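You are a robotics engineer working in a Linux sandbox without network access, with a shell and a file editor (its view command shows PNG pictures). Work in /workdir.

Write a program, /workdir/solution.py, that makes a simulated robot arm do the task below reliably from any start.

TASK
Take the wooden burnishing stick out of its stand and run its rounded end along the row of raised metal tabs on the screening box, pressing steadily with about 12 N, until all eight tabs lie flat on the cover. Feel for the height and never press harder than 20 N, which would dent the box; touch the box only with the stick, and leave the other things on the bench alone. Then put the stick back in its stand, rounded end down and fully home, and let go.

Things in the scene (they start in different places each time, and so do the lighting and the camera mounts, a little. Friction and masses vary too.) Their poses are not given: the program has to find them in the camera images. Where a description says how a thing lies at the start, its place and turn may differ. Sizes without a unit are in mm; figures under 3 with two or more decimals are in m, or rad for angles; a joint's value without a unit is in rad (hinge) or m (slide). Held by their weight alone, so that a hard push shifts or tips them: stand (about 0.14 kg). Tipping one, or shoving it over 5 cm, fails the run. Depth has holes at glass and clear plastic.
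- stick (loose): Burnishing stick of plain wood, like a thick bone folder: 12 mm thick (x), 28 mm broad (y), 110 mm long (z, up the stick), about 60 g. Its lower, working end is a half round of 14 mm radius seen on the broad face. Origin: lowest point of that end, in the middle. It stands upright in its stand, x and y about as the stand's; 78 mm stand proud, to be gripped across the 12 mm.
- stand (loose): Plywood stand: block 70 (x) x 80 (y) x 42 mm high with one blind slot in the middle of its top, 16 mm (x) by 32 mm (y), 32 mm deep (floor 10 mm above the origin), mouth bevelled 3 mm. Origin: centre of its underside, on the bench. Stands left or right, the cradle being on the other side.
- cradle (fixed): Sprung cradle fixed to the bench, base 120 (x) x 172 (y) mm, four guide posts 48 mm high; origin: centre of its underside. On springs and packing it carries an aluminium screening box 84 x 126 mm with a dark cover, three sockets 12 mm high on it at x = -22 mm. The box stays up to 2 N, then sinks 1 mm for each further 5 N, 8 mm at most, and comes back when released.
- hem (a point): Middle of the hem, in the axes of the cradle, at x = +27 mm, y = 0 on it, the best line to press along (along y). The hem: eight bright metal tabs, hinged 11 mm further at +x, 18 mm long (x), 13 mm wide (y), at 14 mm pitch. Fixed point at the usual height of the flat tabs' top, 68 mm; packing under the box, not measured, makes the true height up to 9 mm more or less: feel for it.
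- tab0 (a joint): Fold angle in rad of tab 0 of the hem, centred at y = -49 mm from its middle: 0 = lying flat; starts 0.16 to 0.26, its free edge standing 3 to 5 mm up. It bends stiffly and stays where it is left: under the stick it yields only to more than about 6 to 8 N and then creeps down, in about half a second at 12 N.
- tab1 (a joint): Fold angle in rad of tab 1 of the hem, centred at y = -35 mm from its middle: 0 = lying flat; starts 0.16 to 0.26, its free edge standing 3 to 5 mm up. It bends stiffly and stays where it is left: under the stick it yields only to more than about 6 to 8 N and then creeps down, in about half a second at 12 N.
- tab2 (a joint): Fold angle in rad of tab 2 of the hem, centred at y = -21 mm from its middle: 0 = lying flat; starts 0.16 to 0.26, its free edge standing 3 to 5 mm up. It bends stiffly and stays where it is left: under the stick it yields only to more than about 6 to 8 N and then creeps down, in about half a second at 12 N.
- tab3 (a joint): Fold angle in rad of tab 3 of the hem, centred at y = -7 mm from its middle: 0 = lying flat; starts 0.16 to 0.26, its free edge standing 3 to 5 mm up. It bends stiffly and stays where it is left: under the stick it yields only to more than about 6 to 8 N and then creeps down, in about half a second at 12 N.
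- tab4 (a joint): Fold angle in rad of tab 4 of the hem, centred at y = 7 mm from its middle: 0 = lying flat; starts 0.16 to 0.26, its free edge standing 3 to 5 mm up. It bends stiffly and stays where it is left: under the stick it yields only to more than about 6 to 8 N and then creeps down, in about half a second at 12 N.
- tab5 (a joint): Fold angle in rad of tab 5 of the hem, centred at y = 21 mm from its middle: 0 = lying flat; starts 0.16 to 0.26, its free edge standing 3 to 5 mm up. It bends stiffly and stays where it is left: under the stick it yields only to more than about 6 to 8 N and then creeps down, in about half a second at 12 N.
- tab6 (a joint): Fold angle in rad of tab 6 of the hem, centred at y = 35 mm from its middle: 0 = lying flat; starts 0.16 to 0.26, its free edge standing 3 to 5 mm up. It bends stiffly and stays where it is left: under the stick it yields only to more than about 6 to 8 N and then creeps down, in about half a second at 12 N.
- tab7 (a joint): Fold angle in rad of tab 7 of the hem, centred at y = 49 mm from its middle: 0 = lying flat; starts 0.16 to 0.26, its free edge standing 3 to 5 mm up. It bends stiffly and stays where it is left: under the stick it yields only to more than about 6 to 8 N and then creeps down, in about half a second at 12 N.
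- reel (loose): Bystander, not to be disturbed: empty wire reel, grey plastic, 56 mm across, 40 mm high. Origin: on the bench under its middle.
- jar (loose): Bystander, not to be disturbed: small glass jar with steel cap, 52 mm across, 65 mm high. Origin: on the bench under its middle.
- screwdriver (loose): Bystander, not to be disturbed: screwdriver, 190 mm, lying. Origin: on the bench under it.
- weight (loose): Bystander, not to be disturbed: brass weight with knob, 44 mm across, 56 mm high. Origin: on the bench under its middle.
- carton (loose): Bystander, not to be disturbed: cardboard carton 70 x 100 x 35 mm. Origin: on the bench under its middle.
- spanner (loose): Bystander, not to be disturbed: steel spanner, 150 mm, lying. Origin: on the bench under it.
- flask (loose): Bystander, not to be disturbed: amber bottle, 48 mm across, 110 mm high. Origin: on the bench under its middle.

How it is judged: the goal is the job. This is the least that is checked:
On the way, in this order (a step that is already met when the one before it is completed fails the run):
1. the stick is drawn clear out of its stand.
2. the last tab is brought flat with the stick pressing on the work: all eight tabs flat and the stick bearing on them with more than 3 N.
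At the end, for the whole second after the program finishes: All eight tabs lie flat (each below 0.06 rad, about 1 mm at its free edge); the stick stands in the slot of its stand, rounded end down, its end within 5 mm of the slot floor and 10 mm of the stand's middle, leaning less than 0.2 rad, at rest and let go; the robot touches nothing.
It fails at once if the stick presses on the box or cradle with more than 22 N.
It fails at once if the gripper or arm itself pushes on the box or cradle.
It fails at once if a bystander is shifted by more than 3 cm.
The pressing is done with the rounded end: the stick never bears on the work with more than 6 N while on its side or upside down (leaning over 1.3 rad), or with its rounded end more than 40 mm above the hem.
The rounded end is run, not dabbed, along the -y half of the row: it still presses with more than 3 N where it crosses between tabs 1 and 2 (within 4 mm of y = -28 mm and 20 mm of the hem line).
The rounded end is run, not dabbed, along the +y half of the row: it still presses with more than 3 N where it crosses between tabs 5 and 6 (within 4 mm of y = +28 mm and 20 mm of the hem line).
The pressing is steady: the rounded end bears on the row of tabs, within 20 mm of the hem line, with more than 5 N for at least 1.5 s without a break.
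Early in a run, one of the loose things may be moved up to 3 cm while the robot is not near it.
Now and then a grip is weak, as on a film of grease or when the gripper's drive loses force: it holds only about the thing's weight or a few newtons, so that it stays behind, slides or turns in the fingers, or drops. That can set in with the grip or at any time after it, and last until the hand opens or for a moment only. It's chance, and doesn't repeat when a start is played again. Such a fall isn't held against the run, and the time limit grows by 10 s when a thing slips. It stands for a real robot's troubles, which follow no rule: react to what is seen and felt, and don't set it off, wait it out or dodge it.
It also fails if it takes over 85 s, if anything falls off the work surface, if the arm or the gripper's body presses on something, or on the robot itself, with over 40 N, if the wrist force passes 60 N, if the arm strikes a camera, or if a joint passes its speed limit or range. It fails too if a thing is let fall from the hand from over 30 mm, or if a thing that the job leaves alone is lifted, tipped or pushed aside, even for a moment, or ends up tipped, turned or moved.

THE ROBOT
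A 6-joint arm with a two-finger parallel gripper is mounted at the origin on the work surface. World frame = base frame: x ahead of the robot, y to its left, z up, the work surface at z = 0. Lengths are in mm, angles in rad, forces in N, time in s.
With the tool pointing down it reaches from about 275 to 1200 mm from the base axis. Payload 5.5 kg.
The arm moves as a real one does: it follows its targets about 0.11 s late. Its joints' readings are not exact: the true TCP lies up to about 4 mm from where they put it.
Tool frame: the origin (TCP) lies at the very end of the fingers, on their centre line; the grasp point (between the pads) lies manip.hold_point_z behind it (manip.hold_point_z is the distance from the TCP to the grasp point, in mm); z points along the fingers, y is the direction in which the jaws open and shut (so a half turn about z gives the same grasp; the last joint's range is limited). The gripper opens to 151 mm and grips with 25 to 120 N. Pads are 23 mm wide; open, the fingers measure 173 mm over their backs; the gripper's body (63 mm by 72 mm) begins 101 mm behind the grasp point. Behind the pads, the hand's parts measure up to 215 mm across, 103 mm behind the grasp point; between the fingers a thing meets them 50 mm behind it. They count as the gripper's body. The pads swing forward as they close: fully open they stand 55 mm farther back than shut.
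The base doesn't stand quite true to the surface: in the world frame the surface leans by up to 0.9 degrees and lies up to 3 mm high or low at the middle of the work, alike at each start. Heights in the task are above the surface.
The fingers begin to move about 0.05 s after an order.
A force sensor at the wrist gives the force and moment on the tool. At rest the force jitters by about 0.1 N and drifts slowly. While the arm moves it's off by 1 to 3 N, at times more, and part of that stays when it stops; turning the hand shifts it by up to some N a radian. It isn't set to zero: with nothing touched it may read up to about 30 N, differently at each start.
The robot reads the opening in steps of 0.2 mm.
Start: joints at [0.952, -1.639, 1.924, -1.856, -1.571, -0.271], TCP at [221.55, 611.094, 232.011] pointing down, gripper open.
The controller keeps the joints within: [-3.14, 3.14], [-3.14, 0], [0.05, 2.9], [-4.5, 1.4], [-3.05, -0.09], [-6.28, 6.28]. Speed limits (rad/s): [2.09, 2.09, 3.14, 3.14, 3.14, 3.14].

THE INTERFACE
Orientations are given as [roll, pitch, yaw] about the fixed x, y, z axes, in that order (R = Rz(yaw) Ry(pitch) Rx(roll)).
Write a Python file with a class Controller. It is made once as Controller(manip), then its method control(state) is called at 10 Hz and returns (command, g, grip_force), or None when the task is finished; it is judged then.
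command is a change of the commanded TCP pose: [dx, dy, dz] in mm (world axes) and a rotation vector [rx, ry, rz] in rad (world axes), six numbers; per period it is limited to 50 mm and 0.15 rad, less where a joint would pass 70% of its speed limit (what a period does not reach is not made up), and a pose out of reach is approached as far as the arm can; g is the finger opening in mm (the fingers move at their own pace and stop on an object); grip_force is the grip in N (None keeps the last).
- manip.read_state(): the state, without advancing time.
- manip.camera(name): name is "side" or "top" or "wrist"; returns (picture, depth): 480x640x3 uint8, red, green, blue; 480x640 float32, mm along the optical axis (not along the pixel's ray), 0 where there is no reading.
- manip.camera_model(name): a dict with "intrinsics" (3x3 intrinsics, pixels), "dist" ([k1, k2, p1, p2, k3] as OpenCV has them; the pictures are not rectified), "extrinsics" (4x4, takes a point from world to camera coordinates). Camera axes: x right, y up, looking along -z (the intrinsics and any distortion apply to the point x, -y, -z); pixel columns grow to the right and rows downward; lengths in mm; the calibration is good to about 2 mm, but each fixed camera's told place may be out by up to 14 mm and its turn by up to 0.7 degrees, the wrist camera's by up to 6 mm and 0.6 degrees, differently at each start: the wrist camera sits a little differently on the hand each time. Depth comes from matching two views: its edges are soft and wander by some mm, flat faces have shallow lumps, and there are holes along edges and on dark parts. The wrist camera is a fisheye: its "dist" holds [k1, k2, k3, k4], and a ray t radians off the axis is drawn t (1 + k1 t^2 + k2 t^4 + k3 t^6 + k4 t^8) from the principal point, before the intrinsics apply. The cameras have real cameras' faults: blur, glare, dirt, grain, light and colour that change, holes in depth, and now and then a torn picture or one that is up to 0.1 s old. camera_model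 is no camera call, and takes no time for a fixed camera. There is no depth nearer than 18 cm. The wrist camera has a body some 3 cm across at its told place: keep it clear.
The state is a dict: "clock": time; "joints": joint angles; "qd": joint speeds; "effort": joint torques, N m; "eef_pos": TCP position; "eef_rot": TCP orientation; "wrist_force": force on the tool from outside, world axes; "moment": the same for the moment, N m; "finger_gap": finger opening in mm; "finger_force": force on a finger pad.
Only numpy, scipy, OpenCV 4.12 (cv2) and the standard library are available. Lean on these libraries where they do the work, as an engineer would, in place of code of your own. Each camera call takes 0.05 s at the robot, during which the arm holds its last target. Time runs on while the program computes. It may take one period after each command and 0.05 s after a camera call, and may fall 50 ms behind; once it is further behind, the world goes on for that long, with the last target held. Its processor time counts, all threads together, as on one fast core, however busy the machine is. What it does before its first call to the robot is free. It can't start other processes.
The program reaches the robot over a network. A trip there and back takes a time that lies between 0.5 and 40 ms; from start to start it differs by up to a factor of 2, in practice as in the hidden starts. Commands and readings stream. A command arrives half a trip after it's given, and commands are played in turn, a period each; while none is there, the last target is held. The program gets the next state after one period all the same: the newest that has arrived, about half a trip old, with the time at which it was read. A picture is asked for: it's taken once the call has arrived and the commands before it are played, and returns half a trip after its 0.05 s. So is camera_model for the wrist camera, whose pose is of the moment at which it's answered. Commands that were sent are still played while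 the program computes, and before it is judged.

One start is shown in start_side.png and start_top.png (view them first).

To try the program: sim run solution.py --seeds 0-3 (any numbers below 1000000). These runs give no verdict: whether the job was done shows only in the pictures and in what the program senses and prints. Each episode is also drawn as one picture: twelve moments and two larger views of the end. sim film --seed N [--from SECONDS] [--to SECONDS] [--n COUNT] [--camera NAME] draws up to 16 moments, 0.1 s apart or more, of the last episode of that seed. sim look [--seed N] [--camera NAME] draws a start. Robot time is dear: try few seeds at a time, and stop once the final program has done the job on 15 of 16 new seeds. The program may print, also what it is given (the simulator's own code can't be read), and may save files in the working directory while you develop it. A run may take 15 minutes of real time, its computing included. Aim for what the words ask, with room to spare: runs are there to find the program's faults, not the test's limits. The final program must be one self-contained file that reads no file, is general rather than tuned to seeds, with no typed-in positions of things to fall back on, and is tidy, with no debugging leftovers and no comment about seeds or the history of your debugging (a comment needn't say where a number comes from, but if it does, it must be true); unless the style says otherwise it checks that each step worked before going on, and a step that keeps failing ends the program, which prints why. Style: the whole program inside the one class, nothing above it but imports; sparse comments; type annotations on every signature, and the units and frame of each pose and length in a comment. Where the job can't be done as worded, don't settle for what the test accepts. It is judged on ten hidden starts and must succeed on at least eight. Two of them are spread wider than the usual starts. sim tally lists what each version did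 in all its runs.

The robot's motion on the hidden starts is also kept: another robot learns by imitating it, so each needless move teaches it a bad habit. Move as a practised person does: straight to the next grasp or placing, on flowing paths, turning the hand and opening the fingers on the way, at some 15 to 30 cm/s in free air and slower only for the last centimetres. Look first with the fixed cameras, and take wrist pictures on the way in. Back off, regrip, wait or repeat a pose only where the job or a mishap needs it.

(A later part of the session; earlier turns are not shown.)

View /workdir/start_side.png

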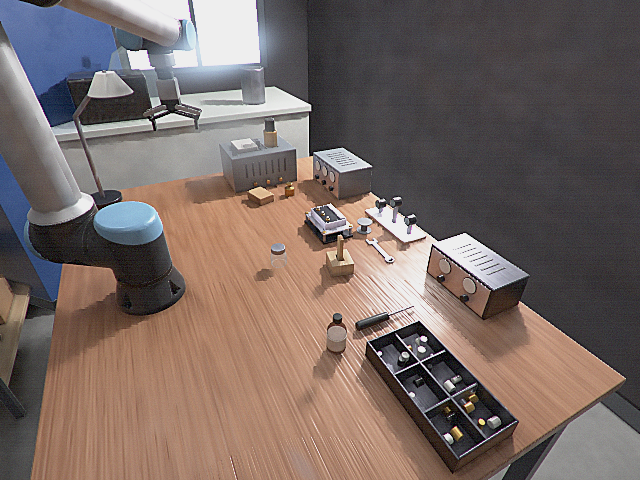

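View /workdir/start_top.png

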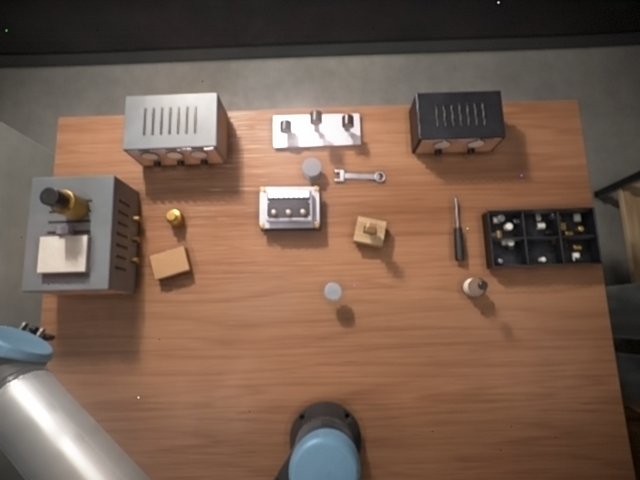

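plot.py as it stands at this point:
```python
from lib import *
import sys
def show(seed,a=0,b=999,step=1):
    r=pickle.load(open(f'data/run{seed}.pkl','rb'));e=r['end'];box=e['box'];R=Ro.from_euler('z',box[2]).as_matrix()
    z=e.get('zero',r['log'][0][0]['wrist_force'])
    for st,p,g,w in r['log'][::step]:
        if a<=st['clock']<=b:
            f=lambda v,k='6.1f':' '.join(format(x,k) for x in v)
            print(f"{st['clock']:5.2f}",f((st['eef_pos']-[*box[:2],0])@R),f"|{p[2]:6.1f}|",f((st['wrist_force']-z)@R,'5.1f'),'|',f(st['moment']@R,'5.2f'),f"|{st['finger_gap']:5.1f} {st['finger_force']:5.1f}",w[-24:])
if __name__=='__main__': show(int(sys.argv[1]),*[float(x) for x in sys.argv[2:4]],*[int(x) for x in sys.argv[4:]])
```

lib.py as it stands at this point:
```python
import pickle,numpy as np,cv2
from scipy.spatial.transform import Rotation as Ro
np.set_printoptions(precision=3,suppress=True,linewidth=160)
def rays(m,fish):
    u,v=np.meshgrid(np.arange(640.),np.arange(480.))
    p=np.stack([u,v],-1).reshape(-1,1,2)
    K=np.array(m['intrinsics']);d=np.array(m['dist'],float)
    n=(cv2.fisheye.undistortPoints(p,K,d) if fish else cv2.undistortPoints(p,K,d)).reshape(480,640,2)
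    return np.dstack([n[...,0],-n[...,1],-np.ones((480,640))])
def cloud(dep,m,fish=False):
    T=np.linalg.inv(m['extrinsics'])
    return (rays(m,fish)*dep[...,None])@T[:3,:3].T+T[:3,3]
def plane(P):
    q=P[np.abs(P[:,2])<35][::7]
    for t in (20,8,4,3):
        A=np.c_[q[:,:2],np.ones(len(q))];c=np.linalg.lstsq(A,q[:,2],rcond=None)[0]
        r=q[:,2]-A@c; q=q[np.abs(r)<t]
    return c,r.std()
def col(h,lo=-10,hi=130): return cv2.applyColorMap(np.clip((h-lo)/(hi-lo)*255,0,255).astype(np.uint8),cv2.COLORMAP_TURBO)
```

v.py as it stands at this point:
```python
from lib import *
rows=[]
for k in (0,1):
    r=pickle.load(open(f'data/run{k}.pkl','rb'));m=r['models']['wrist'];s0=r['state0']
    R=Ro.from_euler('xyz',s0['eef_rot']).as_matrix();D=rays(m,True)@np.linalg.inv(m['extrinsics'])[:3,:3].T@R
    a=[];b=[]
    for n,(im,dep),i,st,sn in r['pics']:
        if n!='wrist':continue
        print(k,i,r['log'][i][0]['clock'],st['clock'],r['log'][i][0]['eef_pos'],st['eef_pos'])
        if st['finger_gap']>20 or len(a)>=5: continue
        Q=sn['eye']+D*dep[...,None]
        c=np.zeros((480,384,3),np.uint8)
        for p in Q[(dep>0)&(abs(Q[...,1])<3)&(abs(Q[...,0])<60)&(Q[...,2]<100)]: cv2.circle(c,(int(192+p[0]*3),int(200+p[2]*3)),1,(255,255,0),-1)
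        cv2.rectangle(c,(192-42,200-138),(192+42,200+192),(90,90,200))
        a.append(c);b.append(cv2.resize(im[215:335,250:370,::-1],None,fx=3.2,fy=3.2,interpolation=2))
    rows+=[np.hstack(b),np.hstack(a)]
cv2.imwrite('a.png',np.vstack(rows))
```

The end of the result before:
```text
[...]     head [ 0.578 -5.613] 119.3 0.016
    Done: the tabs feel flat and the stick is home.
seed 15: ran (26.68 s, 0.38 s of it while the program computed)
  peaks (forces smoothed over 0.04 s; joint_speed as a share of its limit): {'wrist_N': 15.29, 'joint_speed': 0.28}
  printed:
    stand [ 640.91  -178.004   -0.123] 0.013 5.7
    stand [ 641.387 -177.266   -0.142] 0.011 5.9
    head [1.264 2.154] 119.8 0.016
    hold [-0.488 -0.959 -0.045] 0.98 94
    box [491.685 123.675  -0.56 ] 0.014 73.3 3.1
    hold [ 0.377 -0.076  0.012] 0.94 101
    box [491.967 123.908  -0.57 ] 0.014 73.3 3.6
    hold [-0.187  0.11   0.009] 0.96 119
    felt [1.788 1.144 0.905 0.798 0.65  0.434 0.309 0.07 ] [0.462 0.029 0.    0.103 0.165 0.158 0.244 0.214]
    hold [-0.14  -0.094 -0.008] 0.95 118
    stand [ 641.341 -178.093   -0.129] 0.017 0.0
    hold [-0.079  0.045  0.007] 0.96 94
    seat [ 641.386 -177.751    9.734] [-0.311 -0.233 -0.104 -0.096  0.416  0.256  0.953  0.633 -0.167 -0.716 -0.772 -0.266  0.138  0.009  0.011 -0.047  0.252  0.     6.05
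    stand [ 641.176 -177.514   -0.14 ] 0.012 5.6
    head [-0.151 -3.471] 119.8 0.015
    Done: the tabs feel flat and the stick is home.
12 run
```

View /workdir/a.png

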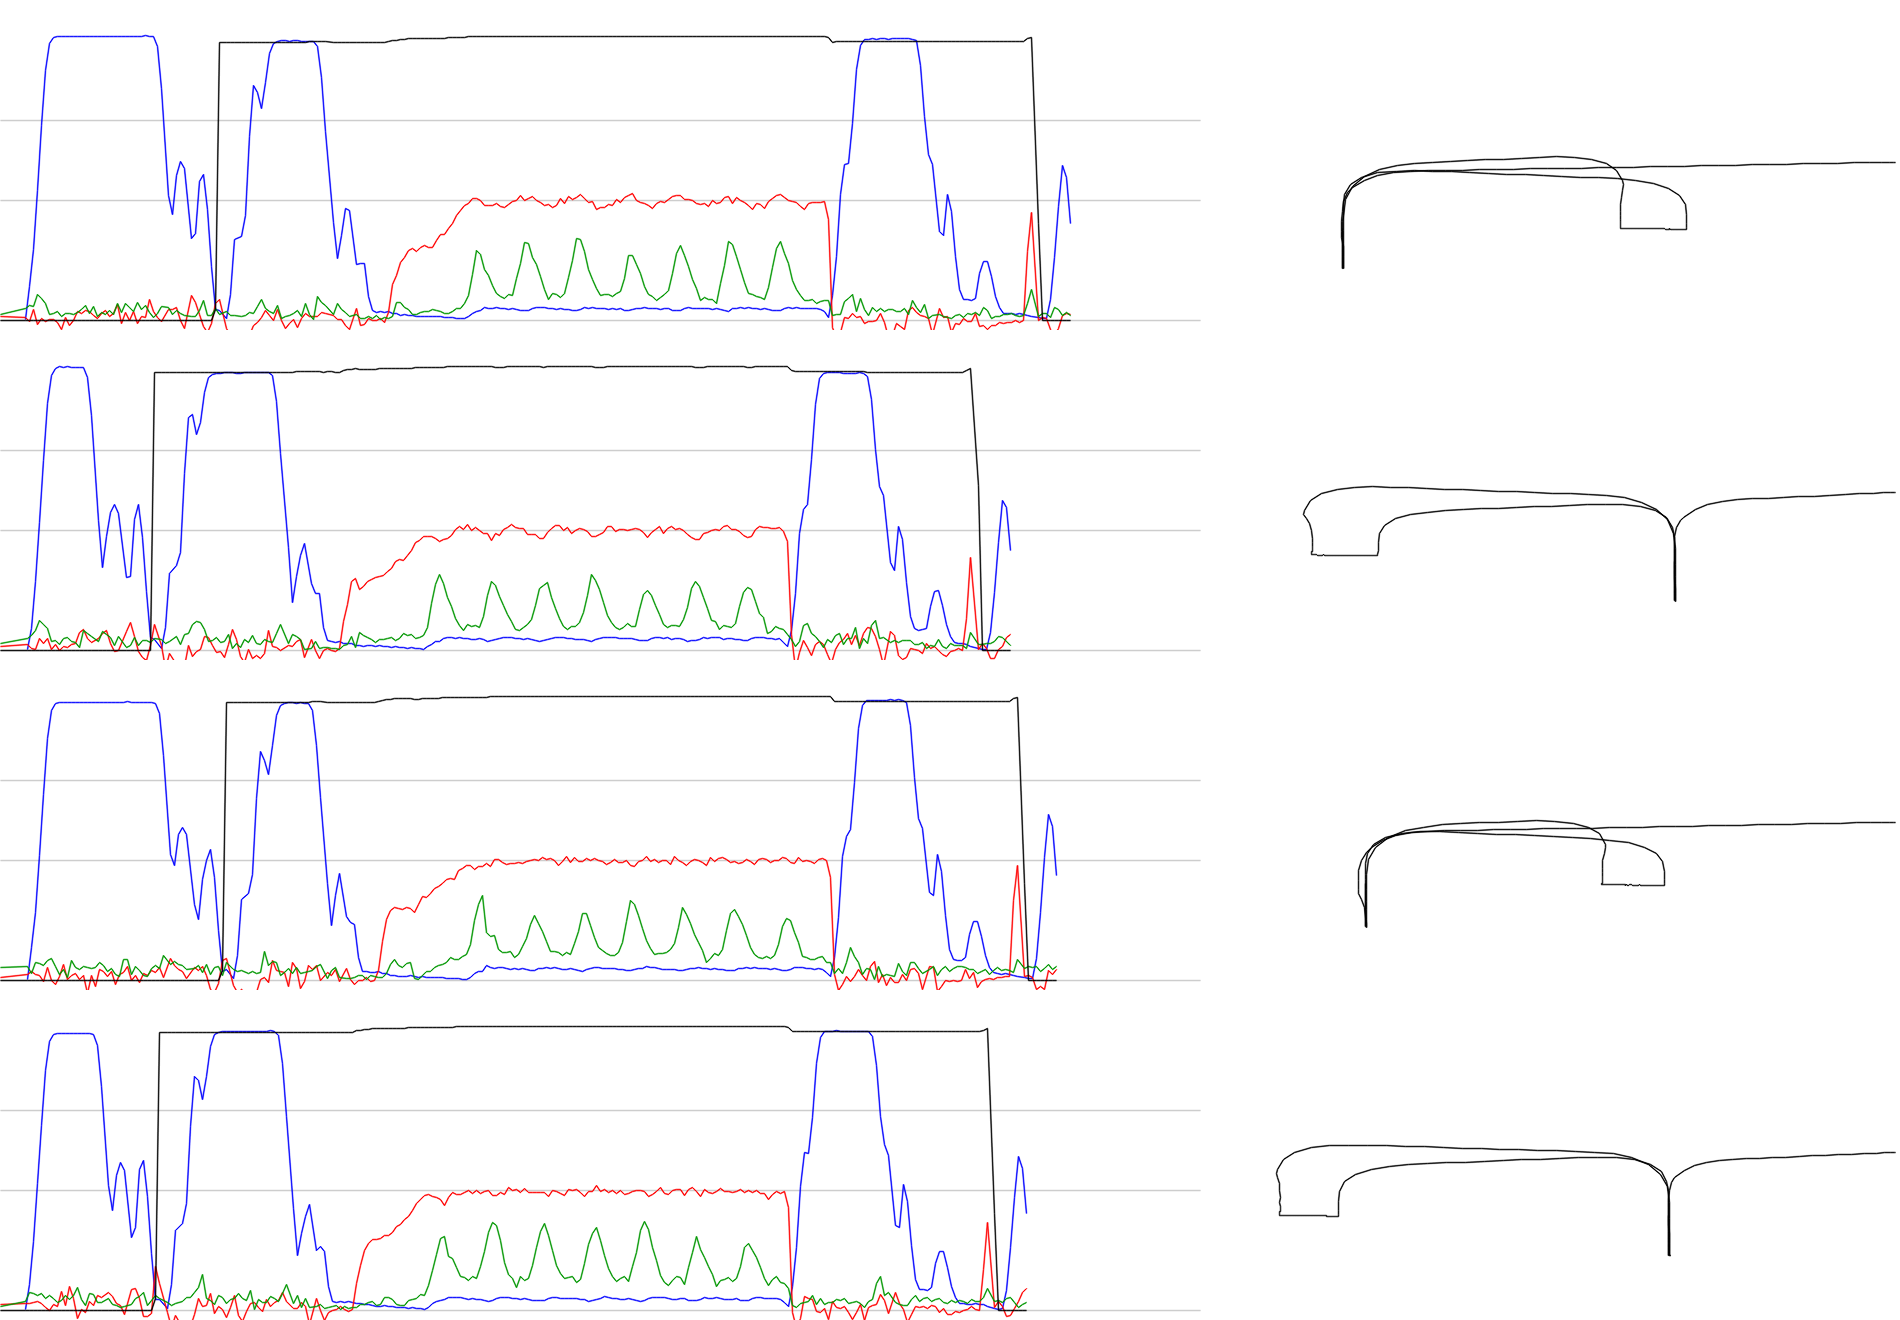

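```bash
cd /workdir; python3 plot.py 10 5.2 9.5 | cut -c1-105; python3 plot.py 15 9 14.5| cut -c1-105; cat > v.py <<'E'
from lib import *
for k in range(4,16):
    r=pickle.load(open(f'data/run{k}.pkl','rb'));e=r['end'];R=Ro.from_euler('z',e['box'][2]).as_matrix()
    L=[l[0] for l in r['log'] if l[3].endswith('_stroke')]
    y=np.array([((s['eef_pos']+Ro.from_euler('xyz',s['eef_rot']).apply(e['tip'])-[*e['box'][:2],0])@R)[1] for s in L]);f=np.array([-(s['wrist_force']-e['zero'])@R[:,1] for s in L])
    m=abs(y)<42;ff=[l[0]['finger_force'] for l in r['log'] if l[3].startswith('_burnish') or '_fly' in l[3] and l[2]==0]
    print(k,'phase',np.angle(((f-f[m].mean())*np.exp(2j*np.pi*y/14))[m].sum())*14/2/np.pi,min(ff))
E
python3 v.py
```

```text
 5.29   59.3 -401.6  125.2 |  91.4|   0.7  -1.1   1.6 | -0.13 -0.17  0.25 | 30.1   0.0 _take/_descend/_tr
 5.39   59.5 -400.8  111.4 |  81.7|   0.9  -0.1   0.2 | -0.10 -0.18  0.24 | 30.1   0.0 _take/_descend/_tr
 5.49   59.4 -400.3   96.6 |  78.5|   0.2  -0.0  -0.8 | -0.11 -0.18  0.25 | 30.1   0.0 _take/_descend/_tr
 5.59   59.3 -400.2   85.5 |  79.0|  -0.0  -0.2  -0.1 | -0.12 -0.19  0.25 | 30.1   0.0 _take/_grip
 5.69   59.1 -400.1   80.0 |  79.5|   0.1  -0.5  -0.3 | -0.11 -0.18  0.25 | 27.5   0.0 _take/_grip
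 5.79   59.2 -400.2   78.9 |  79.5|  -0.7  -1.5   2.2 | -0.26  0.04  0.24 | 11.7   4.1 _take/_grip
 5.89   59.9 -400.4   79.7 |  83.1|   1.2  -0.7   2.7 | -0.21 -0.50  0.25 |  7.9 111.0 _draw/_travel
 6.07   59.5 -400.3   79.9 |  93.6|   0.3  -0.5  -0.5 | -0.14 -0.21  0.25 |  7.9 111.1 _draw/_travel
 6.17   59.1 -400.1   82.4 | 105.5|   0.6  -0.9  -1.7 | -0.12 -0.17  0.24 |  7.9 111.2 _draw/_travel
 6.27   59.1 -400.2   90.4 | 120.3|   0.9  -1.3  -1.0 | -0.13 -0.18  0.25 |  7.9 111.2 _burnish/_fly/_tra
 6.44   59.6 -400.3  105.4 | 141.0|   0.1  -1.0  -1.6 | -0.14 -0.18  0.25 |  7.9 111.2 _burnish/_fly/_tra
 6.54   59.0 -400.1  116.1 | 166.1|   0.2  -0.1  -1.8 | -0.12 -0.17  0.25 |  7.9 111.2 _burnish/_fly/_tra
 6.64   59.2 -400.1  134.5 | 186.8|   0.8   0.6  -1.8 | -0.12 -0.17  0.25 |  7.9 111.2 _burnish/_fly/_tra
 6.74   59.5 -399.9  157.6 | 203.5|   0.3  -1.3   0.3 | -0.26 -0.20  0.25 |  7.9 111.2 _burnish/_fly/_tra
 6.84   59.4 -396.3  179.5 | 216.7|   0.1  -2.3   1.6 | -0.44 -0.21  0.25 |  7.9 111.2 _burnish/_fly/_tra
 6.94   58.6 -385.7  197.6 | 225.0|   0.7  -2.9   1.7 | -0.49 -0.21  0.23 |  7.9 111.2 _burnish/_fly/_tra
 7.04   57.0 -366.5  212.0 | 229.5|   0.9  -0.5   1.1 | -0.36 -0.20  0.24 |  7.9 111.2 _burnish/_fly/_tra
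 7.14   54.9 -341.8  221.9 | 231.9|   1.8  -1.6  -0.4 | -0.22 -0.19  0.25 |  7.9 111.2 _burnish/_fly/_tra
 7.24   52.5 -314.8  227.8 | 233.5|   0.6  -1.5   0.1 | -0.19 -0.18  0.24 |  7.9 111.2 _burnish/_fly/_tra
 7.34   50.0 -287.3  231.0 | 235.0|   0.1  -0.8   0.5 | -0.19 -0.18  0.23 |  7.9 111.2 _burnish/_fly/_tra
 7.44   47.6 -259.5  232.9 | 236.6|  -0.4   0.1  -0.6 | -0.19 -0.18  0.22 |  7.9 111.2 _burnish/_fly/_tra
 7.54   45.1 -231.7  234.5 | 238.1|  -0.2  -0.9   0.7 | -0.20 -0.16  0.20 |  7.9 111.2 _burnish/_fly/_tra
 7.64   42.6 -203.9  236.1 | 239.1|   0.8  -0.7   0.3 | -0.23 -0.19  0.20 |  7.9 111.2 _burnish/_fly/_tra
 7.74   40.2 -176.1  237.7 | 238.5|   0.8  -1.5   1.4 | -0.24 -0.16  0.19 |  7.9 111.2 _burnish/_fly/_tra
 7.84   37.8 -148.3  238.8 | 235.0|   0.8  -0.4   1.2 | -0.25 -0.17  0.17 |  7.9 111.2 _burnish/_fly/_tra
 7.94   35.5 -120.4  238.6 | 227.9|   0.1  -1.4   1.8 | -0.25 -0.16  0.16 | 11.7   6.2 _burnish/_fly/_tra
 8.04   33.2  -93.4  236.0 | 216.9|   0.2  -0.0   0.5 | -0.09 -0.15  0.15 | 12.0   4.9 _burnish/_fly/_tra
 8.14   31.0  -70.3  230.0 | 205.0|  -1.2   2.6   0.6 |  0.04 -0.13  0.15 |  7.9 113.7 _burnish/_fly/_tra
 8.24   29.5  -54.5  220.4 | 196.5|  -1.1   2.1   1.3 |  0.06 -0.12  0.15 |  7.9 113.7 burnish/_descend/_
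 8.42   28.2  -45.3  205.3 | 187.1|  -0.5  -0.0   0.7 | -0.28 -0.16  0.13 |  7.9 113.7 burnish/_descend/_
 8.52   28.0  -44.4  199.0 | 173.2|   0.6   1.0   0.5 | -0.11 -0.20  0.13 |  7.9 113.7 burnish/_descend/_
 8.62   26.8  -47.0  189.8 | 165.3|  -0.6  -0.5   1.9 | -0.36 -0.12  0.13 |  7.9 113.7 burnish/_descend/_
 8.72   26.1  -48.8  177.9 | 156.9|  -0.5  -0.0  -0.9 | -0.31 -0.13  0.14 |  7.9 113.7 burnish/_descend/_
 8.89   25.7  -49.4  165.3 | 151.6|  -0.9  -0.3   0.8 | -0.28 -0.12  0.14 |  7.9 113.8 burnish/_descend/_
 8.99   26.7  -49.0  159.5 | 150.8|  -0.3   0.3   0.1 | -0.23 -0.18  0.15 |  7.9 113.8 _burnish/_stroke
 9.09   26.8  -48.9  153.7 | 150.0|   0.2  -0.0  -0.6 | -0.22 -0.16  0.13 |  7.9 113.8 _burnish/_stroke
 9.19   26.8  -48.9  151.1 | 149.2|  -0.1   0.2  -0.3 | -0.22 -0.16  0.14 |  7.9 113.8 _burnish/_stroke
 9.29   26.9  -48.8  150.2 | 148.4|   0.1  -0.2  -0.3 | -0.23 -0.16  0.14 |  7.9 113.8 _burnish/_stroke
 9.39   26.9  -48.8  149.4 | 147.6|   0.2  -0.3  -0.1 | -0.23 -0.15  0.14 |  7.9 113.8 _burnish/_stroke
 9.49   27.0  -48.8  148.7 | 146.8|   0.3  -0.3   0.1 | -0.23 -0.15  0.14 |  7.9 113.8 _burnish/_stroke
 9.00   26.8  -48.8  156.5 | 154.5|   0.1   0.1   0.0 | -0.04  0.06  0.03 |  7.9 111.2 _burnish/_stroke
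 9.10   26.9  -48.8  155.5 | 153.7|   0.0   0.2   0.3 | -0.05  0.05  0.03 |  7.9 111.2 _burnish/_stroke
 9.20   26.9  -48.8  154.7 | 152.9|  -0.0  -0.0   0.2 | -0.05  0.05  0.03 |  7.9 111.2 _burnish/_stroke
 9.30   26.9  -48.8  153.9 | 152.1|   0.2  -0.1   0.1 | -0.04  0.05  0.03 |  7.9 111.2 _burnish/_stroke
 9.40   26.9  -48.8  153.1 | 151.3|  -0.2  -0.1  -0.1 | -0.03  0.04  0.03 |  7.9 111.2 _burnish/_stroke
 9.50   26.9  -48.8  152.3 | 150.5|  -0.2   0.3   0.1 | -0.04  0.05  0.02 |  7.9 111.2 _burnish/_stroke
 9.60   26.9  -48.8  151.5 | 149.7|  -0.2  -0.3  -0.2 | -0.05  0.05  0.02 |  7.9 111.2 _burnish/_stroke
 9.70   27.0  -48.8  150.8 | 148.9|  -0.4  -0.1   2.5 | -0.11  0.20  0.04 |  7.9 111.7 _burnish/_stroke
 9.80   27.2  -48.7  150.3 | 148.4|  -0.6  -0.5   5.0 | -0.19  0.42  0.04 |  7.9 112.1 _burnish/_stroke
 9.90   27.3  -48.7  149.6 | 148.0|  -0.2   0.2   6.3 |  0.07  0.11  0.03 |  7.9 112.4 _burnish/_stroke
10.00   27.5  -48.5  149.2 | 147.7|   0.2   0.6   6.8 |  0.31 -0.07  0.02 |  7.9 112.4 _burnish/_stroke
10.10   27.6  -48.6  148.8 | 147.4|   0.0   0.2   7.7 |  0.08 -0.05  0.03 |  7.9 112.5 _burnish/_stroke
10.20   27.6  -48.7  148.4 | 147.0|   0.4  -0.9   7.9 | -0.51 -0.23  0.02 |  7.9 112.6 _burnish/_stroke
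10.30   27.6  -48.7  148.1 | 146.8|   0.0  -1.3   8.7 | -0.58 -0.05  0.03 |  7.9 112.6 _burnish/_stroke
10.40   27.7  -48.7  147.9 | 146.6|  -0.4  -1.4   9.2 | -0.64  0.07  0.04 |  7.9 112.8 _burnish/_stroke
10.50   27.7  -48.7  147.6 | 146.4|   0.2  -2.2   9.3 | -1.00 -0.10  0.03 |  7.9 112.8 _burnish/_stroke
10.60   27.7  -48.7  147.5 | 146.3|   0.1  -2.4   9.9 | -1.07 -0.01  0.03 |  7.9 112.8 _burnish/_stroke
10.70   27.7  -48.8  147.3 | 146.2|   0.1  -2.5  10.2 | -1.10  0.09  0.03 |  7.9 113.0 _burnish/_stroke
10.80   27.7  -48.8  147.1 | 146.0|  -0.3  -2.6  10.5 | -1.12  0.10  0.04 |  7.9 113.1 _burnish/_stroke
10.90   27.8  -48.7  147.0 | 146.0|  -0.1  -3.3  10.7 | -1.37  0.04  0.04 |  7.9 113.1 _burnish/_stroke
11.00   27.8  -48.5  146.9 | 145.9|   0.0  -4.5  10.8 | -1.97 -0.08  0.04 |  7.9 113.1 _burnish/_stroke
11.10   27.8  -47.8  146.7 | 145.8|  -0.1  -7.0  11.4 | -3.03 -0.04  0.03 |  7.9 113.1 _burnish/_stroke
11.20   27.9  -46.7  146.8 | 145.8|   1.4  -6.3  11.5 | -2.86 -0.62  0.01 |  7.9 113.2 _burnish/_stroke
11.30   28.0  -45.5  146.8 | 145.8|   1.7  -5.2  11.5 | -2.05 -0.69  0.00 |  7.9 113.2 _burnish/_stroke
11.40   28.0  -44.3  146.8 | 145.7|   1.1  -4.5  11.2 | -1.78 -0.32  0.01 |  7.9 113.2 _burnish/_stroke
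11.50   28.0  -43.1  146.7 | 145.6|   1.1  -2.8  11.1 | -1.15 -0.31  0.01 |  7.9 113.2 _burnish/_stroke
11.60   27.9  -41.9  146.6 | 145.6|   0.7  -1.7  11.2 | -0.65 -0.19  0.02 |  7.9 113.1 _burnish/_stroke
11.70   27.9  -40.8  146.6 | 145.5|   0.3  -0.9  10.8 | -0.22 -0.10  0.02 |  7.9 113.1 _burnish/_stroke
11.80   27.8  -39.6  146.5 | 145.3|   0.5  -0.7  10.0 | -0.27 -0.03  0.02 |  7.9 113.0 _burnish/_stroke
11.90   27.8  -38.6  146.4 | 145.2|  -0.0  -1.9  10.6 | -0.56  0.03  0.02 |  7.9 113.0 _burnish/_stroke
12.00   27.8  -37.5  146.2 | 145.2|  -0.3  -2.1  10.9 | -0.67  0.06  0.03 |  7.9 113.1 _burnish/_stroke
12.10   27.8  -36.4  146.1 | 145.1|   0.1  -1.9  11.1 | -0.68  0.06  0.02 |  7.9 113.2 _burnish/_stroke
12.20   27.8  -35.4  146.1 | 145.1|   0.2  -3.3  11.8 | -1.16  0.04  0.02 |  7.9 113.2 _burnish/_stroke
12.30   27.8  -34.4  146.0 | 145.1|   0.2  -4.8  12.2 | -1.94 -0.07  0.03 |  7.9 113.3 _burnish/_stroke
12.40   27.9  -33.4  146.0 | 145.2|   0.4  -6.4  12.7 | -2.76 -0.23  0.02 |  7.9 113.3 _burnish/_stroke
12.50   28.0  -32.4  146.0 | 145.2|   1.1  -6.2  12.1 | -2.68 -0.48  0.00 |  7.9 113.4 _burnish/_stroke
12.60   28.0  -31.2  146.1 | 145.1|   1.0  -5.8  11.8 | -2.39 -0.47  0.00 |  7.9 113.3 _burnish/_stroke
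12.70   27.9  -30.0  146.1 | 145.1|   0.8  -4.3  11.5 | -1.81 -0.27  0.02 |  7.9 113.3 _burnish/_stroke
12.80   27.9  -28.8  146.1 | 145.1|   0.3  -3.2  11.4 | -1.35 -0.13  0.02 |  7.9 113.3 _burnish/_stroke
12.90   27.9  -27.7  146.0 | 145.0|   0.3  -2.6  11.4 | -0.99 -0.03  0.03 |  7.9 113.2 _burnish/_stroke
13.00   27.8  -26.5  146.0 | 144.9|   0.3  -1.9  11.1 | -0.74  0.02  0.02 |  7.9 113.2 _burnish/_stroke
13.10   27.9  -25.4  146.0 | 144.9|   0.1  -2.0  11.7 | -0.69  0.06  0.02 |  7.9 113.2 _burnish/_stroke
13.20   27.9  -24.3  145.9 | 144.9|  -0.2  -1.8  11.9 | -0.69  0.05  0.02 |  7.9 113.3 _burnish/_stroke
13.30   27.9  -23.2  145.9 | 144.9|   0.4  -2.0  11.6 | -0.82  0.05  0.02 |  7.9 113.3 _burnish/_stroke
13.40   27.9  -22.1  145.9 | 144.8|  -0.3  -2.4  11.5 | -0.83  0.04  0.03 |  7.9 113.3 _burnish/_stroke
13.50   27.9  -21.0  145.8 | 144.8|  -0.3  -3.0  11.5 | -1.23 -0.00  0.01 |  7.9 113.3 _burnish/_stroke
13.60   27.9  -20.1  145.8 | 144.8|   0.5  -4.7  12.1 | -1.92 -0.07  0.03 |  7.9 113.3 _burnish/_stroke
13.70   27.9  -19.1  145.7 | 144.8|   0.7  -6.9  12.3 | -2.70 -0.24  0.03 |  7.9 113.4 _burnish/_stroke
13.80   28.0  -18.0  145.8 | 144.9|   1.2  -6.2  12.7 | -2.60 -0.44  0.01 |  7.9 113.5 _burnish/_stroke
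13.90   28.0  -16.9  145.8 | 144.9|   0.7  -5.1  12.0 | -2.11 -0.37  0.01 |  7.9 113.4 _burnish/_stroke
14.00   28.0  -15.7  145.8 | 144.9|   0.3  -4.1  12.2 | -1.67 -0.22  0.02 |  7.9 113.4 _burnish/_stroke
14.10   27.9  -14.5  145.8 | 144.8|   0.0  -3.3  11.4 | -1.28 -0.10  0.03 |  7.9 113.4 _burnish/_stroke
14.20   27.9  -13.3  145.8 | 144.8|  -0.0  -2.3  11.4 | -0.92 -0.02  0.02 |  7.9 113.3 _burnish/_stroke
14.30   27.8  -12.1  145.8 | 144.7|   0.1  -2.0  11.2 | -0.71  0.04  0.02 |  7.9 113.2 _burnish/_stroke
14.40   27.9  -11.1  145.8 | 144.7|  -0.0  -1.8  11.3 | -0.69  0.06  0.02 |  7.9 113.3 _burnish/_stroke
14.50   27.8  -10.0  145.7 | 144.7|  -0.0  -2.1  11.8 | -0.82  0.06  0.02 |  7.9 113.3 _burnish/_stroke
4 phase -3.2803201430574878 111.17811423086096
5 phase -4.873773783533127 111.18044566028402
6 phase -3.8949502678188295 111.17532754775311
7 phase -3.485373754586317 111.17983590389485
8 phase -2.8359356459844483 111.19612575421343
9 phase -3.559747608825558 111.19061807876278
10 phase -4.1561488489112275 4.885572642087936
11 phase -3.2925183324252045 111.17934909299947
12 phase -3.9057689804539106 111.1759955483285
13 phase -3.084320163677086 111.18772132707818
14 phase -5.273410444573584 111.17625128870714
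15 phase -4.5562606164493085 111.19646844090312
```

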